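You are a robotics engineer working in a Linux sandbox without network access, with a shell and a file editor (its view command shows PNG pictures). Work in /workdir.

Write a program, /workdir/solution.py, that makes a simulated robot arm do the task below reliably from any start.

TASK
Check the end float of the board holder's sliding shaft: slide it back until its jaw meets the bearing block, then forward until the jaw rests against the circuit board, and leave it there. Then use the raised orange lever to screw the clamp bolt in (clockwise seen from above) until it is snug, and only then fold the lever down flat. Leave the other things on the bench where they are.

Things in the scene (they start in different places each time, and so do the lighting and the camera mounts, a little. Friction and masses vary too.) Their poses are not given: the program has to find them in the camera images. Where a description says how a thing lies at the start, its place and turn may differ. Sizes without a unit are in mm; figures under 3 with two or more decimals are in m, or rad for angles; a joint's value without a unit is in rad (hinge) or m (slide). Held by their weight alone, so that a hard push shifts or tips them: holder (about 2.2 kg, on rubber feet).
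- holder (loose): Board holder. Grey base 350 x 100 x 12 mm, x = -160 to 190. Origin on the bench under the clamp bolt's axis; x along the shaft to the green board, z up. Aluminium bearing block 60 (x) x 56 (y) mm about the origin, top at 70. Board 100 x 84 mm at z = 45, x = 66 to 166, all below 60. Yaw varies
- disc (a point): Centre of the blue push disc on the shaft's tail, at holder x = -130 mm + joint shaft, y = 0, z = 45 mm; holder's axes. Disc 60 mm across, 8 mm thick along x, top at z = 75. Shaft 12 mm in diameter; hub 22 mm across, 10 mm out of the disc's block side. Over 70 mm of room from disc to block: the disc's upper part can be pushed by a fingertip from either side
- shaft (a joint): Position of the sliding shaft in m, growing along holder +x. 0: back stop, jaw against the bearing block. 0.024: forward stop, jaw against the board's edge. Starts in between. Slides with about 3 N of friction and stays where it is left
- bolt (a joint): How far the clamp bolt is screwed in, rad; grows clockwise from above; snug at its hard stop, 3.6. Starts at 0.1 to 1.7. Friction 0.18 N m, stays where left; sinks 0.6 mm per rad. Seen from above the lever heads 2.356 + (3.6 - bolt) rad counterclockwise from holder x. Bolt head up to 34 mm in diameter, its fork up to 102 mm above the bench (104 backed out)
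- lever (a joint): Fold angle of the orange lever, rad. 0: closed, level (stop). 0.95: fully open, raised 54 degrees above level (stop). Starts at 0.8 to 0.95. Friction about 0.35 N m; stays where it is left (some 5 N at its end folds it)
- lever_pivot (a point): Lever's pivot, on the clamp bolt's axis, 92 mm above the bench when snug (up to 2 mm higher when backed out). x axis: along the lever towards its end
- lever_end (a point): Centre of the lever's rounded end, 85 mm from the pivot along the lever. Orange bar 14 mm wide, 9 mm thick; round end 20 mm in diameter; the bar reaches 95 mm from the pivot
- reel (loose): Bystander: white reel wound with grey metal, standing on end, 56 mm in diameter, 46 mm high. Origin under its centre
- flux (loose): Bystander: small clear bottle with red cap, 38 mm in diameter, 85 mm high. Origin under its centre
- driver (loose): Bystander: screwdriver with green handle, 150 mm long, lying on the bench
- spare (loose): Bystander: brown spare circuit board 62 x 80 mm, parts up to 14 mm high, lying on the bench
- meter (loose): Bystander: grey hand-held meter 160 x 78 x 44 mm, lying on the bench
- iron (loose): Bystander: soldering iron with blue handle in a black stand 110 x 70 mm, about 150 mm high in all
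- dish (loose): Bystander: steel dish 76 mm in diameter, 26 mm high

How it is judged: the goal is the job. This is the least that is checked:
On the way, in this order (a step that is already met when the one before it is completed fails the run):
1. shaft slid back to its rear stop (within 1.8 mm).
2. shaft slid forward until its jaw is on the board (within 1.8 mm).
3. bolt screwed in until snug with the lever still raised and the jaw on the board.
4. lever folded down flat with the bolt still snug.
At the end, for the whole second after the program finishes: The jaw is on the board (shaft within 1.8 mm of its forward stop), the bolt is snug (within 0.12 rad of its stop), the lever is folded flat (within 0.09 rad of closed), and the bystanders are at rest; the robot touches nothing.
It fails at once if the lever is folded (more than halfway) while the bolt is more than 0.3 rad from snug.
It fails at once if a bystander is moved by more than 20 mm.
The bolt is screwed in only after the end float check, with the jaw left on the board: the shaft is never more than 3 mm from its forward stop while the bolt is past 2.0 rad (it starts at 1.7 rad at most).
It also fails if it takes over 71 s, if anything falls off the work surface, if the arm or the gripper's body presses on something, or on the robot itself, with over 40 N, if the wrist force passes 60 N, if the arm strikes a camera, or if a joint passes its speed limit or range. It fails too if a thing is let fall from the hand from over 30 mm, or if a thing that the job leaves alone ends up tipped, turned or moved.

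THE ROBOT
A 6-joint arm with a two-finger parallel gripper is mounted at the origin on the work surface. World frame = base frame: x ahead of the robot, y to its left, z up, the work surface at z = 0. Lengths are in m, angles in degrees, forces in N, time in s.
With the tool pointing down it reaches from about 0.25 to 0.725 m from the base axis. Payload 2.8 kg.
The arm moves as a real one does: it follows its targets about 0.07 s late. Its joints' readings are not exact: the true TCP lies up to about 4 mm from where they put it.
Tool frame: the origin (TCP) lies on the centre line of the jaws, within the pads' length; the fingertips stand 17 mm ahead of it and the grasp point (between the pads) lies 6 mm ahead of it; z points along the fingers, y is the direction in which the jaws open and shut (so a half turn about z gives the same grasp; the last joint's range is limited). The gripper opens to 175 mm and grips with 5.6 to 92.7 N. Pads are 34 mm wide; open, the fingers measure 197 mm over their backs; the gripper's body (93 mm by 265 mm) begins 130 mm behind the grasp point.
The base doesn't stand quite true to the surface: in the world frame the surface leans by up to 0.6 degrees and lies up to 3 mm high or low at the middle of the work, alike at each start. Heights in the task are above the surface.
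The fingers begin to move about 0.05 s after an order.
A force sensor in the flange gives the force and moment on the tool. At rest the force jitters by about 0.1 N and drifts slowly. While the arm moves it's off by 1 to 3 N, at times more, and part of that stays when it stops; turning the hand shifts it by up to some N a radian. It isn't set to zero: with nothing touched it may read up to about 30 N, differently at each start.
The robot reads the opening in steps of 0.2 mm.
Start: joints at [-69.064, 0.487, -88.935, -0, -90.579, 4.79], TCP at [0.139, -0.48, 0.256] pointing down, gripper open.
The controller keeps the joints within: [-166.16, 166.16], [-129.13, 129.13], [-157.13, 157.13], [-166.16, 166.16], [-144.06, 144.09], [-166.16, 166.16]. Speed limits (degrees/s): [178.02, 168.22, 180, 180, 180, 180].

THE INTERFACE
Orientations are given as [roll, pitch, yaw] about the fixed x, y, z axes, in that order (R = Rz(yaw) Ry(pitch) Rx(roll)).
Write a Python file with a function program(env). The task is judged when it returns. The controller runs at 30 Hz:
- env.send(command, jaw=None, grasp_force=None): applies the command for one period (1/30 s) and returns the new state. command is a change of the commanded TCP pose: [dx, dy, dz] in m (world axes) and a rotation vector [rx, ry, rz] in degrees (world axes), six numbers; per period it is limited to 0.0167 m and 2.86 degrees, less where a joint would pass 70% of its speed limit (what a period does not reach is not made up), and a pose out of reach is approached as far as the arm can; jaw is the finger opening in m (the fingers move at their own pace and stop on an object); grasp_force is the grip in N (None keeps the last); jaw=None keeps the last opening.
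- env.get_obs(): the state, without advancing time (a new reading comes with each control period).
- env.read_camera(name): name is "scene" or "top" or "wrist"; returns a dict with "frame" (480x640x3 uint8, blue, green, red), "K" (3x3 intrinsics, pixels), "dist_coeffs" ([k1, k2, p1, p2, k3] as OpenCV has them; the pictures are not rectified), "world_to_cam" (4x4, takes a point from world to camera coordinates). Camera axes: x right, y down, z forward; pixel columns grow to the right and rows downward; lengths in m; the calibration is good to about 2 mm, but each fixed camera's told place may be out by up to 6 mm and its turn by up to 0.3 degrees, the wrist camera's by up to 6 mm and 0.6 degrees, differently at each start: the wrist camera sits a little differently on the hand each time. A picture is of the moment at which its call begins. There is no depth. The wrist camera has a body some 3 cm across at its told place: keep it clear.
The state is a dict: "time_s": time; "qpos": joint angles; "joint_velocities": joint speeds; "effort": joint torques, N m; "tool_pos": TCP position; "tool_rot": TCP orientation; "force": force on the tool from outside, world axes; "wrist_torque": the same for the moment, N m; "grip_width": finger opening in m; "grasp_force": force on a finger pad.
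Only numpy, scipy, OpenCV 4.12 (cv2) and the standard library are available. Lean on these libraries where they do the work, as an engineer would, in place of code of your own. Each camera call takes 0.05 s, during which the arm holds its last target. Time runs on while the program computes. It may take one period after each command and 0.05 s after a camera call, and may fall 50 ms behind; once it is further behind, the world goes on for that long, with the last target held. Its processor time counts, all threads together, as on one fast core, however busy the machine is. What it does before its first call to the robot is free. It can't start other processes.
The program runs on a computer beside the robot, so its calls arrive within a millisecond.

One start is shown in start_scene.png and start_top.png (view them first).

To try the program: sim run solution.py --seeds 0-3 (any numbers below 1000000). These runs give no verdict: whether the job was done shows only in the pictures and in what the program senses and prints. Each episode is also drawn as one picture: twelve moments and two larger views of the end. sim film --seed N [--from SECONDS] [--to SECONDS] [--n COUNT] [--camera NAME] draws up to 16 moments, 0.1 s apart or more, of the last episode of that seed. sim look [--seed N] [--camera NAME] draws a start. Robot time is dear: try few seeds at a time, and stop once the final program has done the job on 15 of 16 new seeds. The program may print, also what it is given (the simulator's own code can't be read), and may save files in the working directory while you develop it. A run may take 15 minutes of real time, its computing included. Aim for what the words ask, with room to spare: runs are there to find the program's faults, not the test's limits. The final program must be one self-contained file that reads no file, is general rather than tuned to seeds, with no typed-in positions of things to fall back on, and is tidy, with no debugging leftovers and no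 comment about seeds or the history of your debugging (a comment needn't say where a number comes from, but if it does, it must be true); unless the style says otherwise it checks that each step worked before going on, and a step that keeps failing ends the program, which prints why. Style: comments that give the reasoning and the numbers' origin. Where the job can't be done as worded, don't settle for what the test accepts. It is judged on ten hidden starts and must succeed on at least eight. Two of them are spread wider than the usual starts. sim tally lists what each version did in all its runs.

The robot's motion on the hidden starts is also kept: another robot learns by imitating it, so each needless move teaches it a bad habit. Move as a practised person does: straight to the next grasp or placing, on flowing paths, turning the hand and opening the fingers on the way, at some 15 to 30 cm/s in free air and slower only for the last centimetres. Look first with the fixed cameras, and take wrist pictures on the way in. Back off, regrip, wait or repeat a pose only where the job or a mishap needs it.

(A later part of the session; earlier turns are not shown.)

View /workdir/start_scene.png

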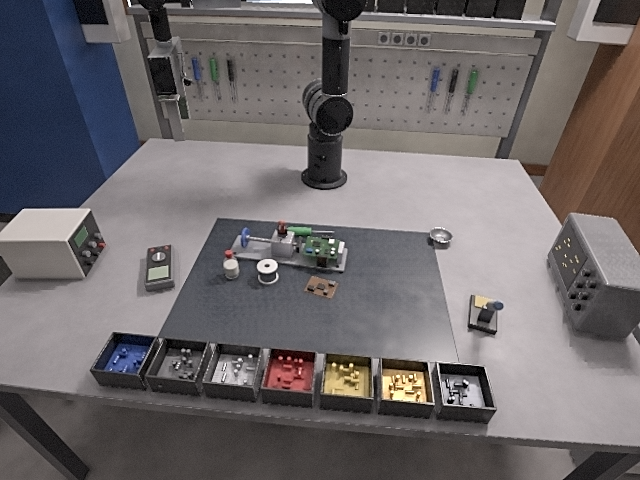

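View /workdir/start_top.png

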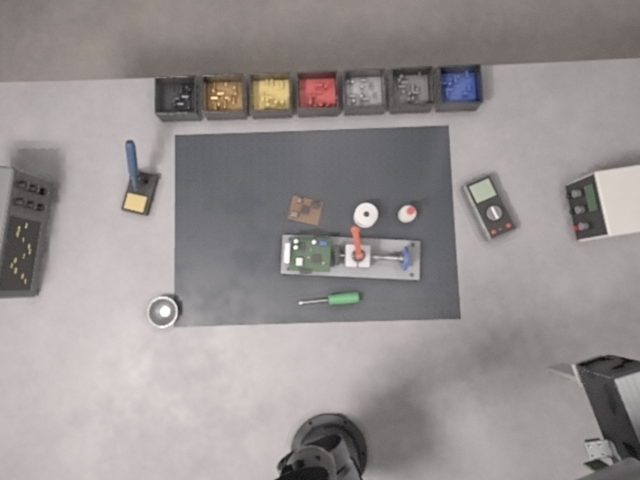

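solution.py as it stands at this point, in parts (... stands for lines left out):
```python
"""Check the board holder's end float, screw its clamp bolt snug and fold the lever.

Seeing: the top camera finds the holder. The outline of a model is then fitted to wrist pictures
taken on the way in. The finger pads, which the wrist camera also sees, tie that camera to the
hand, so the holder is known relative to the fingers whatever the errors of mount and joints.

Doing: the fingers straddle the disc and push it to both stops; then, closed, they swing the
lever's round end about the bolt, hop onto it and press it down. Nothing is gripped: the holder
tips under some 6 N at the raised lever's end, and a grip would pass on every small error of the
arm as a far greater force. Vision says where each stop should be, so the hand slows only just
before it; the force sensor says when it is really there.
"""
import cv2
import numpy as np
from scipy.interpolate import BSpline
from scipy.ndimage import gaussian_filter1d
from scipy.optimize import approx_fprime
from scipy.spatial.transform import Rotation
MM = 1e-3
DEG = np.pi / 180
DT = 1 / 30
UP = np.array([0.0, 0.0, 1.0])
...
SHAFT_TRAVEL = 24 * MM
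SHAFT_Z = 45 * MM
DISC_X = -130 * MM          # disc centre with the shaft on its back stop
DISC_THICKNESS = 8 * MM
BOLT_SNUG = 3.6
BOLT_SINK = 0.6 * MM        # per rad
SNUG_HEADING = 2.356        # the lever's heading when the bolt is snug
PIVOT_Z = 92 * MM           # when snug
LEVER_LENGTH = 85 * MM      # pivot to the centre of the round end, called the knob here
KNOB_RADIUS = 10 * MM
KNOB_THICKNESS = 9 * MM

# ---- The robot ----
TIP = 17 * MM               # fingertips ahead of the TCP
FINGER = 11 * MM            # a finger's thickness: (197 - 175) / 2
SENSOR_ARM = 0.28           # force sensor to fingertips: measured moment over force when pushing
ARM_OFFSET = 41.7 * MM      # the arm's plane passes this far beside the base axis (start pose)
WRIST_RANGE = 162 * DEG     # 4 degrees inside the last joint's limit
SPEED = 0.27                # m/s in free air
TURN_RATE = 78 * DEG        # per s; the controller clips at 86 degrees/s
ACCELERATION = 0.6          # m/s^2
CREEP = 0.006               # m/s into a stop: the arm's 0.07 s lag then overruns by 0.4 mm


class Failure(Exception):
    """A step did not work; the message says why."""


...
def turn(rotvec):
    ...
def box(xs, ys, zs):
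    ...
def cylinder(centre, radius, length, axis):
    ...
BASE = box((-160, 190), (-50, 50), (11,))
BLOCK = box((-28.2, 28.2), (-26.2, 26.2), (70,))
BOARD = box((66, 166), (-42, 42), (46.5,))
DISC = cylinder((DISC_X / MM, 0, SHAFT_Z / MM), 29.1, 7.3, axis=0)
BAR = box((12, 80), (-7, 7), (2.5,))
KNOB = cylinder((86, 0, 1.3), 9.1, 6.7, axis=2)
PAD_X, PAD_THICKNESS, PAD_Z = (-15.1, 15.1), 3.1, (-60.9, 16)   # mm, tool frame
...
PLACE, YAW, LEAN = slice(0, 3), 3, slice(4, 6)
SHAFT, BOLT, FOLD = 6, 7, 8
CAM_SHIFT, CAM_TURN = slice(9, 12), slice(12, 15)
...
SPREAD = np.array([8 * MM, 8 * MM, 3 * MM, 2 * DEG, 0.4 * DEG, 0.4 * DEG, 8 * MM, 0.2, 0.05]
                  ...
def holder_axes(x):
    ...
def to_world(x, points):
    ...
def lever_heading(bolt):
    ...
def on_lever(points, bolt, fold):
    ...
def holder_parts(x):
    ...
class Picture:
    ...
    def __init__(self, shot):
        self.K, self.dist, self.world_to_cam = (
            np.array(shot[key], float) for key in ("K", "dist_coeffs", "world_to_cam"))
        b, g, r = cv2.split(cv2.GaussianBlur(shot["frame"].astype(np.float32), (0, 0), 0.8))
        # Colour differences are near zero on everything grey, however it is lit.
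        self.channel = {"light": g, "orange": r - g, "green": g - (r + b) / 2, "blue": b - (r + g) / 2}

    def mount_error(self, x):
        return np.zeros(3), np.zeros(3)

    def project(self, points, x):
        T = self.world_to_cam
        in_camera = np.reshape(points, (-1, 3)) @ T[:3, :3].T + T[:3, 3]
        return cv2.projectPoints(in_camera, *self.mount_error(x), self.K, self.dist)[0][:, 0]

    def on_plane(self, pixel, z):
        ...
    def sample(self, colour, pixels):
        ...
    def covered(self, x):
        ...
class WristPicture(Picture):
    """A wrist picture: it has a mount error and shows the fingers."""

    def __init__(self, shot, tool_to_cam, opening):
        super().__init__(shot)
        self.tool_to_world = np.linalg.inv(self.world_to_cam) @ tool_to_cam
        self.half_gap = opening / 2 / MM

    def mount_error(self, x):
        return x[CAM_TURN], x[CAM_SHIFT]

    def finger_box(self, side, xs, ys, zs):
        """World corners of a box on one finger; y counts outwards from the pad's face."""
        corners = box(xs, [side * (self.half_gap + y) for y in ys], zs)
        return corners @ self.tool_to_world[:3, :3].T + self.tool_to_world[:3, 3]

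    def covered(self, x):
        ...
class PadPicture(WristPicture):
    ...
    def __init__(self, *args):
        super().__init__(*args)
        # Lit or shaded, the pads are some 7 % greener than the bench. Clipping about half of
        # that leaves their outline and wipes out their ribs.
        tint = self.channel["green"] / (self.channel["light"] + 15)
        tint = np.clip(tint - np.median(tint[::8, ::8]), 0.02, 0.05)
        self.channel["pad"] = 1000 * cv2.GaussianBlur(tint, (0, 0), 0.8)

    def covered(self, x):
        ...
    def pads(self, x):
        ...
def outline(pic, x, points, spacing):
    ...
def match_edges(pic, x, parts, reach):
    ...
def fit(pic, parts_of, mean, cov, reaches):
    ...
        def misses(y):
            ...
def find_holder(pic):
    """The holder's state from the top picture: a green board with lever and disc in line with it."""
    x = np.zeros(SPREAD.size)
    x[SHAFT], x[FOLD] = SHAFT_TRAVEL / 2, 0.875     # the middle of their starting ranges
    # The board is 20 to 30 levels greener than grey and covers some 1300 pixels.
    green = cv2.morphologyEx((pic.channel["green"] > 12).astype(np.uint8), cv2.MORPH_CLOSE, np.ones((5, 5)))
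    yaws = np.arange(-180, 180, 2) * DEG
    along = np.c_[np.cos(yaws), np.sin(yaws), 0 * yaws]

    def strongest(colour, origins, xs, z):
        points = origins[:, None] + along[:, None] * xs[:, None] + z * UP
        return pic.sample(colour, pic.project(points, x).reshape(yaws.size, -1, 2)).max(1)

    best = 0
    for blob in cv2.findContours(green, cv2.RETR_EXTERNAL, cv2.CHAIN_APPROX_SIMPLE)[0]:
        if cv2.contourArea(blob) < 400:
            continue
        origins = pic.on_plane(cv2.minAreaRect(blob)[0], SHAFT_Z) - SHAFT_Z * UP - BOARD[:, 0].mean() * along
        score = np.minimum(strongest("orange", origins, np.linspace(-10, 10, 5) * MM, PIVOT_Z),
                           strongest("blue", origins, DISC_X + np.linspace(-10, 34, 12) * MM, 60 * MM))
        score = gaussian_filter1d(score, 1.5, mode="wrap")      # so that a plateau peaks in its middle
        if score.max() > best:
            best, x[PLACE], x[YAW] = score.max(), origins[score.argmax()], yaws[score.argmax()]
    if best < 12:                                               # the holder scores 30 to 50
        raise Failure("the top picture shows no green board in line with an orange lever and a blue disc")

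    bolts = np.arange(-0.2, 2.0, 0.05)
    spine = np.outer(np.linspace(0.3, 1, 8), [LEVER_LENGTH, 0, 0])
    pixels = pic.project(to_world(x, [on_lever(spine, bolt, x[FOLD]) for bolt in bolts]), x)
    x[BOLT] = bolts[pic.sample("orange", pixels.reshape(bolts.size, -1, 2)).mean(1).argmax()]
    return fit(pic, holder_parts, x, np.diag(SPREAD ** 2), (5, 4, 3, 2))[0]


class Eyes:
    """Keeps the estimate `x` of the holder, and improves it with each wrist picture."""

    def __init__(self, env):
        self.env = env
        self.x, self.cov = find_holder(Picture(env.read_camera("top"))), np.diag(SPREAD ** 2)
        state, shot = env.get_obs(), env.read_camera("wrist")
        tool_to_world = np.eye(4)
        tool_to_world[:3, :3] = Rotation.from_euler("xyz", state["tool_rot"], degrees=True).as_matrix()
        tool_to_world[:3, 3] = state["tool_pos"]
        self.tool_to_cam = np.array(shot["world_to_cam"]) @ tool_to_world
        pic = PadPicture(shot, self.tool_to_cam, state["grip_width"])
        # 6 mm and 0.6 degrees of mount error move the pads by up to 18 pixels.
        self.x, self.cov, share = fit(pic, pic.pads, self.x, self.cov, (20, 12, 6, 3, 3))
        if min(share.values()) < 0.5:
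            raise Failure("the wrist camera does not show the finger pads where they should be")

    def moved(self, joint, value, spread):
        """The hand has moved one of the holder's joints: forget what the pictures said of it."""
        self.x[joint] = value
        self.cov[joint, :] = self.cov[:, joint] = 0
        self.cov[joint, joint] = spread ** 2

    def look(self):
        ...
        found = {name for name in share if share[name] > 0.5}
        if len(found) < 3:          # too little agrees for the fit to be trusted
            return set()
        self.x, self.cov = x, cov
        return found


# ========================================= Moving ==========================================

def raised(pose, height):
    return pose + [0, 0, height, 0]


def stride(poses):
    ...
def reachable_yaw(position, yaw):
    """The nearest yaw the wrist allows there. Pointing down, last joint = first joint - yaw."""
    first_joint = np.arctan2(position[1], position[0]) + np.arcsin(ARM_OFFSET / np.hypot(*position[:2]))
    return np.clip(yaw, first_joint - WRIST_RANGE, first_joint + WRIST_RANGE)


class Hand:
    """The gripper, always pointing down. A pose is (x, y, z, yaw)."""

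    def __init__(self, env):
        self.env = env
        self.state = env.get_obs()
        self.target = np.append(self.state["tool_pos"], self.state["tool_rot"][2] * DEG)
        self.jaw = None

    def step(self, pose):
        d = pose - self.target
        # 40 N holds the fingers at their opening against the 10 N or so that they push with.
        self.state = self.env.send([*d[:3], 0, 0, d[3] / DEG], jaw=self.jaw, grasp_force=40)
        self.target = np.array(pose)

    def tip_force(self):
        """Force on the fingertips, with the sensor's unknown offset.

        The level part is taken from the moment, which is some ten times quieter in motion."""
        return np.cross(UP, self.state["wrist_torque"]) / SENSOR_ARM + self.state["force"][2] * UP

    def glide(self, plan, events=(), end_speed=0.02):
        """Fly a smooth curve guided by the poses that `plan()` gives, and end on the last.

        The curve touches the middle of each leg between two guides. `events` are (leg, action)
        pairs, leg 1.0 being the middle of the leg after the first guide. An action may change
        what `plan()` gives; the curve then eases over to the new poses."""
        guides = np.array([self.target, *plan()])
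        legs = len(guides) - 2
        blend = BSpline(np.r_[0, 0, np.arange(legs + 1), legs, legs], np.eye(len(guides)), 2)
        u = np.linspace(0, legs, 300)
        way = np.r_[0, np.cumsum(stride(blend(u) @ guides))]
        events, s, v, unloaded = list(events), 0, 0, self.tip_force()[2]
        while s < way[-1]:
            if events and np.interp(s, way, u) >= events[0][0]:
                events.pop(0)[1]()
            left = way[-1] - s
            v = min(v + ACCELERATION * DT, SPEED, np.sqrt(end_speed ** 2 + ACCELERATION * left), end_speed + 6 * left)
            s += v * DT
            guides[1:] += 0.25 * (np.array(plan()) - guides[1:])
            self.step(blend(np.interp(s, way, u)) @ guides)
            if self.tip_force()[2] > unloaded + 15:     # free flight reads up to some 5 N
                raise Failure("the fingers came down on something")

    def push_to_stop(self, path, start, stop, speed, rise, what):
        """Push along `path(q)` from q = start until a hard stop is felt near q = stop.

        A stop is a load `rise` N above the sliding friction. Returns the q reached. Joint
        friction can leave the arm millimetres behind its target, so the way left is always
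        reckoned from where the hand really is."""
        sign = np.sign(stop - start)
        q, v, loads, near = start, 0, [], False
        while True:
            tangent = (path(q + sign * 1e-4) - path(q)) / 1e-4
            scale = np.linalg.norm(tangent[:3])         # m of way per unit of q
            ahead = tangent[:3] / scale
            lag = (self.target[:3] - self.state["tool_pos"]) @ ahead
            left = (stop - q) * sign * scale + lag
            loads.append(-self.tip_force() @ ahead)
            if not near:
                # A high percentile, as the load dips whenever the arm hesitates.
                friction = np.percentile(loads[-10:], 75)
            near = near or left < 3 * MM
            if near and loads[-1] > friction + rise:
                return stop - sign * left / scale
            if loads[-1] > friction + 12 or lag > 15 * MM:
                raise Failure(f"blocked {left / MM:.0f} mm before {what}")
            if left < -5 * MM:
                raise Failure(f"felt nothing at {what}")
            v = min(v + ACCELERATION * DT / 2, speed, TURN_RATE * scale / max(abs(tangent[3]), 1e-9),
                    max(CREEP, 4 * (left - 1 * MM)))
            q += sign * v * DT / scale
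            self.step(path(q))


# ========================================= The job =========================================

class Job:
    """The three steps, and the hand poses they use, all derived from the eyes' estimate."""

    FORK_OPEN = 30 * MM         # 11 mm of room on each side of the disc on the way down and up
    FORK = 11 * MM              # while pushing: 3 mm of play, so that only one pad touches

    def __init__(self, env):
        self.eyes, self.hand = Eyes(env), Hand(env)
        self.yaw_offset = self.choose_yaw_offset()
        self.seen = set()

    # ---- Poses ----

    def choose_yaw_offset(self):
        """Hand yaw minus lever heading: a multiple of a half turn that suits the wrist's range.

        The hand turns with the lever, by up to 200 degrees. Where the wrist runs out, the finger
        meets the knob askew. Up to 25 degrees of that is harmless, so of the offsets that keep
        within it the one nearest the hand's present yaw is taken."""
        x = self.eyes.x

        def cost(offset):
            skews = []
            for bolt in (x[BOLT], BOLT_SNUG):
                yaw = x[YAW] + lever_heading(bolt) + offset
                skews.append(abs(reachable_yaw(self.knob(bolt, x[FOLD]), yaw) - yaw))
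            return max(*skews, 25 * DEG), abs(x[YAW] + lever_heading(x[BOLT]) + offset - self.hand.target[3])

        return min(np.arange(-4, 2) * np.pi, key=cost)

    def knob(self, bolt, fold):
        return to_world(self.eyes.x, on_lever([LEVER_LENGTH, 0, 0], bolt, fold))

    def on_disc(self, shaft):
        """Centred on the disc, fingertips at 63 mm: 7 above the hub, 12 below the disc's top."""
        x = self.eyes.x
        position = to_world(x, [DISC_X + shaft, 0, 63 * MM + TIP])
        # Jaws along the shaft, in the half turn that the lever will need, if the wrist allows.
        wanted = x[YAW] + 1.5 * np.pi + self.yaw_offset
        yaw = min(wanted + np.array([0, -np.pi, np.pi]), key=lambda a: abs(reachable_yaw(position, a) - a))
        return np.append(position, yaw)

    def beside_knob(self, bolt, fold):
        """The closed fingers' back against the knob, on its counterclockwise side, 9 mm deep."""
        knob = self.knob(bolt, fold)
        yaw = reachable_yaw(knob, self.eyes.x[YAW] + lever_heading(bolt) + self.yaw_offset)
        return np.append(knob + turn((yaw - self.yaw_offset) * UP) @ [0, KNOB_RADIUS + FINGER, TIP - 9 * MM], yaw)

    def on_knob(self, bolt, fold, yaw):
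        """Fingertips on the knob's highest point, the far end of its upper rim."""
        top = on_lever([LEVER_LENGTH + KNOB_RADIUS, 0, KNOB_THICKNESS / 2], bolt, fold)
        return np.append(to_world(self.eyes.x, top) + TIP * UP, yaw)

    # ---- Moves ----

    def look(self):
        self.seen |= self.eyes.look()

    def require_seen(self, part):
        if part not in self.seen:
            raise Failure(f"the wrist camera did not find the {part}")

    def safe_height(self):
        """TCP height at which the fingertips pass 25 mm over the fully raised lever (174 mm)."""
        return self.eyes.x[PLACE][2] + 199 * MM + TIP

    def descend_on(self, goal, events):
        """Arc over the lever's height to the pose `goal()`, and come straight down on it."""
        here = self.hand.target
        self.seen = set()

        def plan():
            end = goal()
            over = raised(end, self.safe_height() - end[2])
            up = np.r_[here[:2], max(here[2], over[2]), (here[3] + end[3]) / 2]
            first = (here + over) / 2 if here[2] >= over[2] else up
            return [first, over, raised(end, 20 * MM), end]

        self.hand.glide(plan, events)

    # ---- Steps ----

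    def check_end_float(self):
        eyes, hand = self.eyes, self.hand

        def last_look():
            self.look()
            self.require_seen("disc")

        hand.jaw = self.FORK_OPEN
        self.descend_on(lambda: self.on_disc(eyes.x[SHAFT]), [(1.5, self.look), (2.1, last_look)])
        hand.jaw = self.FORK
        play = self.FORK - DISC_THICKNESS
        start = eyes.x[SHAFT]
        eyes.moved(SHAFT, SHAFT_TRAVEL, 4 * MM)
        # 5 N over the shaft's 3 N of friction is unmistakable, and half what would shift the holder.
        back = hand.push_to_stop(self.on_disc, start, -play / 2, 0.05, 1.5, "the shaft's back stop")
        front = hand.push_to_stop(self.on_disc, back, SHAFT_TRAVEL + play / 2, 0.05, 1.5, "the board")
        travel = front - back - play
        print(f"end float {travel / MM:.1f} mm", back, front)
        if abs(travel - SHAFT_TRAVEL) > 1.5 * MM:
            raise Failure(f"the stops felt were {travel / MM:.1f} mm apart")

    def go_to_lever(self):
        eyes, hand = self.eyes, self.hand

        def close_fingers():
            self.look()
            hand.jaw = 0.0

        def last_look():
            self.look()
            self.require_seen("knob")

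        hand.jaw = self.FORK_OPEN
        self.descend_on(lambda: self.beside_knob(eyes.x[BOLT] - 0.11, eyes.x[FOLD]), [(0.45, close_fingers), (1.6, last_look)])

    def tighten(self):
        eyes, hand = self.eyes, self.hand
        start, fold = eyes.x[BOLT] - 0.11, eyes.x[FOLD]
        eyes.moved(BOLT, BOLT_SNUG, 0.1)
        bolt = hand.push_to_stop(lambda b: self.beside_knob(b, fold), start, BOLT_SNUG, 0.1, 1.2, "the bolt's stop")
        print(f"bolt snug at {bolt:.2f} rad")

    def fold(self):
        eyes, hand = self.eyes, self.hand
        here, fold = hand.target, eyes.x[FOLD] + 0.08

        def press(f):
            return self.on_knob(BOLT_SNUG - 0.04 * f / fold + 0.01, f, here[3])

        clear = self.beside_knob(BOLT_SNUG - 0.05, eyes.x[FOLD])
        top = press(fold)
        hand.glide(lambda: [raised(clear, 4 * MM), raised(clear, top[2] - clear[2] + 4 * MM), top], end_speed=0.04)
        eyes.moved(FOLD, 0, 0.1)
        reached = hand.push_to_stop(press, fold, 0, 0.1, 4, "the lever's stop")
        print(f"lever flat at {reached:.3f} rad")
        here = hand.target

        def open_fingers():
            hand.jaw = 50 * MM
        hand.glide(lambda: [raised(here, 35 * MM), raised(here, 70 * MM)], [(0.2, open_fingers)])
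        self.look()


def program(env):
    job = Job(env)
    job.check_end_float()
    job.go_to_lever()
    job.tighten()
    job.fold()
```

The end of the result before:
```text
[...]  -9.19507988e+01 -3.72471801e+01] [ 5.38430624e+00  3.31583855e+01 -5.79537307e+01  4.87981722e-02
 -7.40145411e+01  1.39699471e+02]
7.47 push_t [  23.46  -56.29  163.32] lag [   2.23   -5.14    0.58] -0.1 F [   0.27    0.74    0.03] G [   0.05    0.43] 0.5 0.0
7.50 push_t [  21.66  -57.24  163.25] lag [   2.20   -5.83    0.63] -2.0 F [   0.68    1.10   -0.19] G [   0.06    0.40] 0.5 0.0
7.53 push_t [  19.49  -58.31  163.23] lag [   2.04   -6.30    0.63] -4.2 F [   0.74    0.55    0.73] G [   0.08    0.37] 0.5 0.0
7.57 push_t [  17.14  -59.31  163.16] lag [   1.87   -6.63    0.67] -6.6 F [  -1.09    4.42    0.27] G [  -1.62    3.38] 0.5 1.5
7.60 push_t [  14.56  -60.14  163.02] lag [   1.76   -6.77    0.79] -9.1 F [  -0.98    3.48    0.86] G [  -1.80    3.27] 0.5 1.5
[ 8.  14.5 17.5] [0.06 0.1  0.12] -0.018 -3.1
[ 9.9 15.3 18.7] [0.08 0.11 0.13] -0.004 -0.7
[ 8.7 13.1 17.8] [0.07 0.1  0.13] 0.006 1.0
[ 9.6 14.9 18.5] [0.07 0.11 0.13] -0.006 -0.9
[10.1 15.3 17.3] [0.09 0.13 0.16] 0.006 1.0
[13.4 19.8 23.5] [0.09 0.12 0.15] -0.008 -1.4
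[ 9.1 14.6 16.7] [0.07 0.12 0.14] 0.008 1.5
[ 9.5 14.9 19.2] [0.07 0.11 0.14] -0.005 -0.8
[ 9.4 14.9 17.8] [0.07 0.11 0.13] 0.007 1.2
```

```bash
cd /workdir; python - <<'E'
s=open('solution.py').read()
def rep(a,b):
    global s
    assert s.count(a)==1,(s.count(a),a); s=s.replace(a,b)
rep('''the holder
tips under some 6 N at the raised lever's end, and a grip would pass on every small error of the
arm as a far greater force.''','''a push of
some 7 N already slides the holder, and a grip would pass on every small error of the
arm as a greater force.''')
rep('''FINGER = 11 * MM            # a finger's thickness: (197 - 175) / 2
''','''FINGER = 8.5 * MM           # a finger's thickness at its tip, measured by touch
''')
rep('''CREEP = 0.006               # m/s into a stop: the arm's 0.07 s lag then overruns by 0.4 mm''',
'''CREEP = 0.005               # m/s into a stop: the arm's 0.07 s lag then overruns by 0.35 mm''')
rep('''    def mount_error(self, x):
        return np.zeros(3), np.zeros(3)
''','''    def tint(self):
        """How much greener than the bench each pixel is, as a share of its brightness."""
        tint = self.channel["green"] / (self.channel["light"] + 15)     # 15 calms the dark pixels
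        return tint - np.median(tint[::8, ::8])

    def mount_error(self, x):
        return np.zeros(3), np.zeros(3)
''')
rep('''        tint = self.channel["green"] / (self.channel["light"] + 15)
        tint = np.clip(tint - np.median(tint[::8, ::8]), 0.02, 0.05)
        self.channel["pad"] = 1000 * cv2.GaussianBlur(tint, (0, 0), 0.8)''','''        self.channel["pad"] = 1000 * cv2.GaussianBlur(np.clip(self.tint(), 0.02, 0.05), (0, 0), 0.8)''')
rep('''    # The board is 20 to 30 levels greener than grey and covers some 1300 pixels.
    green = cv2.morphologyEx((pic.channel["green"] > 12)''','''    # The board's tint is about 0.11, and it covers some 1300 pixels.
    green = cv2.morphologyEx((pic.tint() > 0.05)''')
a=s.index('    if best < 12:'); b=s.index('class Eyes')
s=s[:a]+'''    if best > 0:
        x[BOLT] = find_bolt(pic, x)
        x, _, share = fit(pic, holder_parts, x, np.diag(SPREAD ** 2), (5, 4, 3, 2))
        if min(share["disc"], share["bar"]) > 0.4:
            return x
    raise Failure("the top picture shows no green board in line with an orange lever and a blue disc")


def find_bolt(pic, x):
    """The bolt angle that puts the lever's spine on the most orange."""
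    bolts = np.arange(-0.2, BOLT_SNUG + 0.2, 0.05)
    spine = np.outer(np.linspace(0.3, 1, 8), [LEVER_LENGTH, 0, 0])
    pixels = pic.project(to_world(x, [on_lever(spine, bolt, x[FOLD]) for bolt in bolts]), x)
    return bolts[pic.sample("orange", pixels.reshape(bolts.size, -1, 2)).mean(1).argmax()]


'''+s[b:]
rep('''        if min(share.values()) < 0.5:''','''        if np.mean(list(share.values())) < 0.4:''')
a=s.index('    def moved('); b=s.index('# ========================================= Moving')
s=s[:a]+'''    def moved(self, joint, value):
        """The hand has moved a joint of the holder to about `value`: the next picture decides."""
        self.x[joint] = value
        self.cov[joint, :] = self.cov[:, joint] = 0
        self.cov[joint, joint] = {SHAFT: 4 * MM, BOLT: 0.1, FOLD: 0.1}[joint] ** 2

    def doubt(self):
        """After a mishap the holder may have shifted, and its joints may be anywhere."""
        self.cov[:9, :9] += np.diag(SPREAD[:9] ** 2)

    def look(self):
        """Take a wrist picture, and return the names of the parts found in it."""
        opening = self.env.get_obs()["grip_width"]
        pic = WristPicture(self.env.read_camera("wrist"), self.tool_to_cam, opening)
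        # The joints' errors change a little as the arm moves, so the newest picture counts most.
        cov = self.cov.copy()
        cov[:6, :6] += np.diag(np.array([0.7 * MM] * 3 + [0.2 * DEG, 0.05 * DEG, 0.05 * DEG]) ** 2)
        x, reaches = self.x.copy(), (10, 5, 3, 2)
        if cov[0, 0] > (3 * MM) ** 2:       # first sight: the fixed camera may be 15 mm out
            x[BOLT], reaches = find_bolt(pic, x), (24, 12, 6, 3, 2)
        x, cov, share = fit(pic, holder_parts, x, cov, reaches)
        found = {name for name in share if share[name] > 0.5}
        if len(found) < 3:                  # too little agrees for the fit to be trusted
            return set()
        self.x, self.cov = x, cov
        return found


'''+s[b:]
rep('''        self.jaw = None
''','''        self.jaw = None
        self.reached = None     # how far along its path the last push got
''')
a=s.index('    def push_to_stop'); b=s.index('# ========================================= The job')
s=s[:a]+'''    def push_to_stop(self, path, start, stop, speed, rise, what):
        """Push along the poses `path(q)` from q = start until a hard stop is felt near q = stop.

        A stop is a load `rise` N above the sliding friction just before it. Joint friction can
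        leave the arm millimetres behind its target, so the way left is always reckoned from
        where the hand really is."""
        sign = np.sign(stop - start)
        q, v, loads, friction = start, 0, [], None
        while True:
            tangent = (path(q + sign * 1e-4) - path(q)) / 1e-4
            scale = np.linalg.norm(tangent[:3])         # m of way per unit of q
            ahead = tangent[:3] / scale
            lag = (self.target[:3] - self.state["tool_pos"]) @ ahead
            self.reached = q - sign * lag / scale
            left = (stop - self.reached) * sign * scale
            loads.append(-self.tip_force() @ ahead)

            if friction is None and left < 3 * MM:      # vision is good to about 1 mm
                friction = np.percentile(loads[-10:], 75)   # high: the load dips if the arm hesitates
                if abs(stop - start) * scale < 8 * MM:      # too short to have felt the 3 N of friction
                    friction = max(friction, loads[0] + 3)
            if friction is not None and loads[-1] > friction + rise:
                return self.reached
            if loads[-1] > min(loads[-30:]) + 20 or lag > 15 * MM:
                raise Failure(f"blocked {left / MM:.0f} mm before {what}")
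            if left < -4 * MM:
                raise Failure(f"felt nothing at {what}")

            turn_limit = TURN_RATE * scale / max(abs(tangent[3]), 1e-9)
            v = min(v + ACCELERATION / 2 * DT, speed, turn_limit, max(CREEP, 4 * left))
            q += sign * v * DT / scale
            self.step(path(q))


'''+s[b:]
a=s.index('    # ---- Moves ----')
s=s[:a]+'''    # ---- Moves ----

    def look(self):
        self.seen |= self.eyes.look()

    def set_jaw(self, opening):
        self.hand.jaw = opening

    def over(self, pose):
        """The pose raised until the fingertips are 20 mm above the raised lever's 174 mm."""
        return raised(pose, self.eyes.x[PLACE][2] + 194 * MM + TIP - pose[2])

    def descend_on(self, part, goal, events):
        """Arc over the lever to the pose `goal()`, and come straight down, but only if the
        pictures taken on the way showed the `part`."""
        here = self.hand.target

        def plan():
            end = goal()
            first = (here + self.over(end)) / 2
            if here[2] < self.over(here)[2]:            # low down: leave straight upwards
                first[:3] = self.over(here)[:3]
            return [first, self.over(end), raised(end, 20 * MM), end]

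        def check():
            if part not in self.seen:
                raise Failure(f"the wrist camera did not find the {part}")

        self.seen = set()
        self.hand.glide(plan, [*events, (2.1, check)])

    def push(self, joint, *how):
        """Push a joint of the holder to its stop, and tell the eyes how far it went."""
        try:
            return self.hand.push_to_stop(*how)
        finally:
            self.eyes.moved(joint, self.hand.reached)

    def back_off(self):
        """After a mishap: rise clear, open the fingers, and look afresh."""
        here = self.hand.target
        if here[2] < self.over(here)[2] - 5 * MM:
            self.hand.glide(lambda: [(here + self.over(here)) / 2, self.over(here)],
                            [(0.5, lambda: self.set_jaw(self.LOOK_GAP))])
        self.eyes.doubt()
        self.look()

    # ---- Steps ----

    def check_end_float(self):
        """Push the shaft to both its stops, then leave for the lever and see that it stayed."""
        eyes = self.eyes
        self.set_jaw(self.FORK_OPEN)
        self.descend_on("disc", lambda: self.on_disc(eyes.x[SHAFT]), [(1.5, self.look), (2.1, self.look)])
        self.set_jaw(self.FORK)
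        play = self.FORK - DISC_THICKNESS
        # 1.5 N is 30 times the reading's noise, and well short of what slides the holder.
        back = self.push(SHAFT, self.on_disc, eyes.x[SHAFT], -play / 2, 0.05, 1.5, "the shaft's back stop")
        front = self.push(SHAFT, self.on_disc, back, SHAFT_TRAVEL + play / 2, 0.05, 1.5, "the board")
        eyes.moved(SHAFT, front - play / 2)
        end_float = front - back - play
        if abs(end_float - SHAFT_TRAVEL) > 1.5 * MM:
            raise Failure(f"the stops felt were {end_float / MM:.1f} mm apart")
        self.go_to_lever()
        if eyes.x[SHAFT] < SHAFT_TRAVEL - 1.5 * MM:
            raise Failure(f"the jaw is seen {(SHAFT_TRAVEL - eyes.x[SHAFT]) / MM:.1f} mm off the board")
        print(f"End float {end_float / MM:.1f} mm; the jaw is on the board.")

    def go_to_lever(self):
        """The fingers close only after the first picture, as closed they would hide the disc."""
        x = lambda joint: self.eyes.x[joint]
        self.set_jaw(self.FORK_OPEN)
        self.descend_on("knob", lambda: self.beside_knob(x(BOLT) - self.RUN_UP, x(FOLD)),
                        [(0.45, self.look), (0.45, lambda: self.set_jaw(0.0)), (1.6, self.look)])

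    def tighten(self):
        """Swing the knob clockwise until the bolt's stop is felt where the holder's yaw puts it."""
        start, fold = self.eyes.x[BOLT] - self.RUN_UP, self.eyes.x[FOLD]
        # 1.2 N on the knob is some 40 % more torque than the bolt's friction.
        bolt = self.push(BOLT, lambda b: self.beside_knob(b, fold), start, BOLT_SNUG, 0.1, 1.2, "the bolt's stop")
        print(f"Bolt snug: stop felt at {bolt:.2f} rad.")

    def fold(self):
        """Hop onto the knob and press it down along its arc."""
        snug, fold, yaw = self.eyes.x[BOLT], self.eyes.x[FOLD], self.hand.target[3]
        start = fold + 0.08         # 8 mm up the arc from the knob

        def press(f):
            # A drift of 0.03 rad clockwise on the way down makes the fingertips' friction hold
            # the bolt on its stop, where the arm's errors might otherwise ease it off.
            return self.on_knob(snug - 0.03 * f, f, yaw)

        # Leave sideways first: under load the finger would drag the knob up with it.
        aside, top = self.beside_knob(snug - 0.07, fold), press(start)
        self.hand.glide(lambda: [raised(aside, 3 * MM), raised(aside, top[2] - aside[2] + 4 * MM), top], end_speed=0.04)
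        # The vertical reading is noisier, but the bench takes a downward push: hence 4 N.
        flat = self.push(FOLD, press, start, 0, 0.1, 4, "the lever's stop")
        print(f"Lever flat: stop felt at {flat:.2f} rad.")

    def withdraw_and_inspect(self):
        here = self.hand.target
        self.hand.glide(lambda: [raised(here, 35 * MM), raised(here, 70 * MM)], [(0.2, lambda: self.set_jaw(self.LOOK_GAP))])
        # The stops were felt; the picture is to catch a lever that has moved since.
        if "knob" not in self.eyes.look():
            raise Failure("the lever is not seen where it was left")
        bolt, fold = self.eyes.x[BOLT], self.eyes.x[FOLD]
        if bolt < BOLT_SNUG - 0.08 or fold > 0.08:
            raise Failure(f"the last picture shows the bolt at {bolt:.2f} rad and the lever at {fold:.2f} rad")
        print(f"Seen: bolt at {bolt:.2f} rad, lever at {fold:.2f} rad.")

    def clamp(self):
        self.tighten()
        self.fold()
        self.withdraw_and_inspect()

    def clamp_again(self):
        self.go_to_lever()
        self.clamp()

    def attempt(self, name, *tries):
        """Carry out the first of `tries` that works, backing off after each that does not."""
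        for action in tries:
            try:
                return action()
            except Failure as why:
                print(f"{name} went wrong: {why}.")
                self.back_off()
        raise Failure(f"{name.lower()} failed {len(tries)} times")


def program(env):
    try:
        job = Job(env)
        job.attempt("The end float check", *[job.check_end_float] * 3)
        job.attempt("Clamping", job.clamp, job.clamp_again, job.clamp_again)
    except Failure as why:
        print(f"Giving up: {why}.")
'''
rep('''only one pad touches
''','''only one pad touches
    LOOK_GAP = 50 * MM          # wide enough for the camera to see the lever between the fingers
    RUN_UP = 0.11               # rad: the fingers come down 6 mm short of the knob
''')
open('solution.py','w').write(s)
E
cat solution.py wrap.txt > dev.py; sim run dev.py --seeds 0,1,4,7
```

```text
seed 0: ran (12.72 s)
  peaks (forces smoothed over 0.04 s; joint_speed as a share of its limit): {'wrist_N': 9.05, 'joint_speed': 0.45}
  printed:
       2.15 [582.58 -67.39  -0.63  67.78  -0.36  -0.2   14.15   1.55   0.88   2.19   3.11  -1.54  -0.1   -0.32  -0.28] knob:0.83 bar:0.75 disc:0.54 board:0.62 block:0.72 base:1.00
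       2.47 [582.79 -68.04  -0.6   67.77  -0.48  -0.27  14.15   1.56   0.88   2.17   3.08  -1.54  -0.11  -0.31  -0.29] knob:0.78 bar:0.86 disc:1.00 board:0.51 block:0.65 base:0.95
       5.55 [582.84 -67.98  -0.5   67.71  -0.46  -0.32  23.66   1.56   0.88   2.17   3.1   -1.54  -0.1   -0.31  -0.29] knob:0.81 bar:0.81 disc:0.98 board:0.42 block:0.84 base:0.97
       6.10 [583.31 -68.14  -0.86  67.7   -0.46  -0.27  23.56   1.56   0.88   2.21   3.34  -1.58  -0.04  -0.33  -0.3 ] knob:0.00 bar:0.00 disc:0.78 board:0.36 block:1.00 base:0.90
    End float 24.3 mm; the jaw is on the board.
    Bolt snug: stop felt at 3.59 rad.
    Lever flat: stop felt at 0.01 rad.
       11.42 [583.76 -67.75  -0.53  67.74  -0.47  -0.29  23.58   3.6    0.04   2.03   3.22  -1.56  -0.07  -0.29  -0.31] knob:0.80 bar:1.00 disc:0.48 board:0.00 block:0.78 base:1.00
    Seen: bolt at 3.60 rad, lever at 0.04 rad.
    key 3990
seed 1: ran (14.02 s)
  peaks (forces smoothed over 0.04 s; joint_speed as a share of its limit): {'wrist_N': 10.86, 'joint_speed': 0.43}
  printed:
       3.02 [589.06 169.62  -4.71 124.04   0.22   0.03  10.81   0.75   0.9   -5.23   1.93  -2.03  -0.19   0.15  -0.25] knob:0.88 bar:0.70 disc:0.62 board:0.38 block:0.93 base:0.94
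       3.37 [589.23 168.84  -4.51 123.96   0.19  -0.08  10.56   0.76   0.9   -5.26   1.98  -2.03  -0.18   0.15  -0.27] knob:0.90 bar:0.46 disc:0.98 board:0.13 block:0.95 base:0.92
       6.42 [589.48 168.93  -4.74 123.93   0.14  -0.14  23.8    0.76   0.9   -5.33   1.93  -2.02  -0.19   0.17  -0.27] knob:0.83 bar:0.43 disc:0.65 board:0.15 block:0.94 base:0.99
       7.07 [589.89 169.31  -4.5  123.84   0.12  -0.07  23.71   0.76   0.9   -5.54   2.07  -2.03  -0.15   0.21  -0.29] knob:0.86 bar:1.00 disc:0.79 board:0.67 block:0.90 base:0.88
    End float 24.2 mm; the jaw is on the board.
    Bolt snug: stop felt at 3.58 rad.
    Lever flat: stop felt at 0.02 rad.
       12.72 [590.69 169.82  -4.26 123.97   0.1   -0.2   23.88   3.6    0.06  -5.16   1.7   -1.98  -0.26   0.13  -0.28] knob:0.80 bar:1.00 disc:0.70 board:0.00 block:1.00 base:1.00
    Seen: bolt at 3.60 rad, lever at 0.06 rad.
    key 25597
seed 4: ran (13.65 s)
  peaks (forces smoothed over 0.04 s; joint_speed as a share of its limit): {'wrist_N': 8.87, 'joint_speed': 0.46}
  printed:
       2.22 [582.9   -6.65  -1.85  52.37   0.11  -0.16  13.43   0.65   0.9   -0.07  -2.54   3.53  -0.03  -0.08  -0.24] knob:0.83 bar:0.61 disc:0.91 board:0.74 block:0.89 base:1.00
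       2.53 [583.13  -7.4   -1.85  52.29   0.14  -0.22  13.34   0.65   0.9    0.01  -2.69   3.55  -0.07  -0.1   -0.25] knob:0.79 bar:0.54 disc:0.95 board:0.66 block:0.90 base:1.00
       5.72 [583.34  -7.74  -1.81  52.31   0.13  -0.24  24.36   0.65   0.9   -0.03  -2.66   3.55  -0.06  -0.09  -0.25] knob:0.76 bar:0.67 disc:0.47 board:0.49 block:0.89 base:0.99
       6.37 [584.03  -8.09  -1.23  52.18   0.17  -0.25  24.26   0.66   0.9   -0.47  -2.63   3.53  -0.06   0.01  -0.27] knob:0.57 bar:0.00 disc:0.58 board:0.71 block:0.94 base:0.94
    End float 24.2 mm; the jaw is on the board.
    Bolt snug: stop felt at 3.60 rad.
    Lever flat: stop felt at 0.01 rad.
       12.35 [585.17  -7.56  -0.71  52.29   0.08  -0.32  24.38   3.61   0.04  -0.57  -3.16   3.62  -0.21   0.03  -0.28] knob:0.85 bar:1.00 disc:0.58 board:0.00 block:1.00 base:1.00
    Seen: bolt at 3.61 rad, lever at 0.04 rad.
    key 14997
seed 7: ran (13.22 s)
  peaks (forces smoothed over 0.04 s; joint_speed as a share of its limit): {'wrist_N': 8.6, 'joint_speed': 0.46}
  printed:
       2.58 [509.63 162.02  -3.37  88.01  -0.19   0.1   10.46   1.48   0.8   -2.09   0.28  -2.5   -0.17   0.06  -0.31] knob:0.83 bar:0.46 disc:0.81 board:0.79 block:0.90 base:1.00
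       2.93 [510.49 161.63  -3.21  87.99  -0.33  -0.    10.3    1.49   0.8   -2.24   0.18  -2.49  -0.19   0.09  -0.32] knob:0.78 bar:0.60 disc:1.00 board:0.74 block:0.71 base:1.00
       5.95 [510.73 161.46  -3.56  88.    -0.35  -0.05  23.84   1.49   0.79  -2.23   0.24  -2.5   -0.18   0.09  -0.32] knob:0.81 bar:0.67 disc:1.00 board:0.52 block:0.65 base:0.96
       6.50 [511.19 161.21  -3.44  87.97  -0.32  -0.03  23.83   1.49   0.79  -2.35   0.4   -2.52  -0.13   0.11  -0.34] knob:1.00 bar:0.00 disc:0.81 board:0.51 block:0.88 base:0.93
    End float 24.1 mm; the jaw is on the board.
    Bolt snug: stop felt at 3.60 rad.
    Lever flat: stop felt at 0.01 rad.
       11.92 [512.48 162.92  -3.16  87.98  -0.17  -0.17  23.9    3.61   0.03  -3.23  -0.24  -2.42  -0.31   0.32  -0.36] knob:0.80 bar:1.00 disc:0.95 board:0.00 block:0.89 base:0.92
    Seen: bolt at 3.61 rad, lever at 0.03 rad.
    key 10209
seed 0 drawn, picture: /workdir/pics/film_28_0.png
seed 1 drawn, picture: /workdir/pics/film_28_1.png
seed 4 drawn, picture: /workdir/pics/film_28_4.png
seed 7 drawn, picture: /workdir/pics/film_28_7.png
4 run
```

View /workdir/pics/film_28_4.png

```bash
cd /workdir; cat > ov.py <<'E'
import pickle,sys,numpy as np,cv2,solution as S
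from scipy.spatial.transform import Rotation
def load(k):
    L=pickle.load(open(f'data/run_{k}.pkl','rb')); n,o,c=L['shots'][1]
    T=np.eye(4);T[:3,:3]=Rotation.from_euler('xyz',o['tool_rot'],degrees=True).as_matrix();T[:3,3]=o['tool_pos']
    return L,c['world_to_cam']@T
def draw(frame,pic,x,s=3):
    im=cv2.resize(frame,None,fx=s,fy=s,interpolation=cv2.INTER_CUBIC)
    for n,(c,p) in S.holder_parts(x).items():
        mix,_,_=S.outline(pic,x,p,3)
        for u in pic.project(mix@p,x): cv2.circle(im,tuple(((u+.5)*s-.5).round().astype(int).tolist()),1,(0,255,255),-1)
    return im
if __name__=='__main__':
  rows=[]
  for k in sys.argv[1:]:
    L,M=load(k); r=[]
    for i in (2,3,4):
        n,o,c=L['shots'][2+i]; p=S.WristPicture(c,M,o['grip_width']); r.append(draw(c['frame'],p,L['x'][i][2])[560:1080,600:1240])
    rows.append(np.hstack(r))
  cv2.imwrite('m.png',np.vstack(rows))
E
python ov.py 3990 25597 14997
```

View /workdir/m.png

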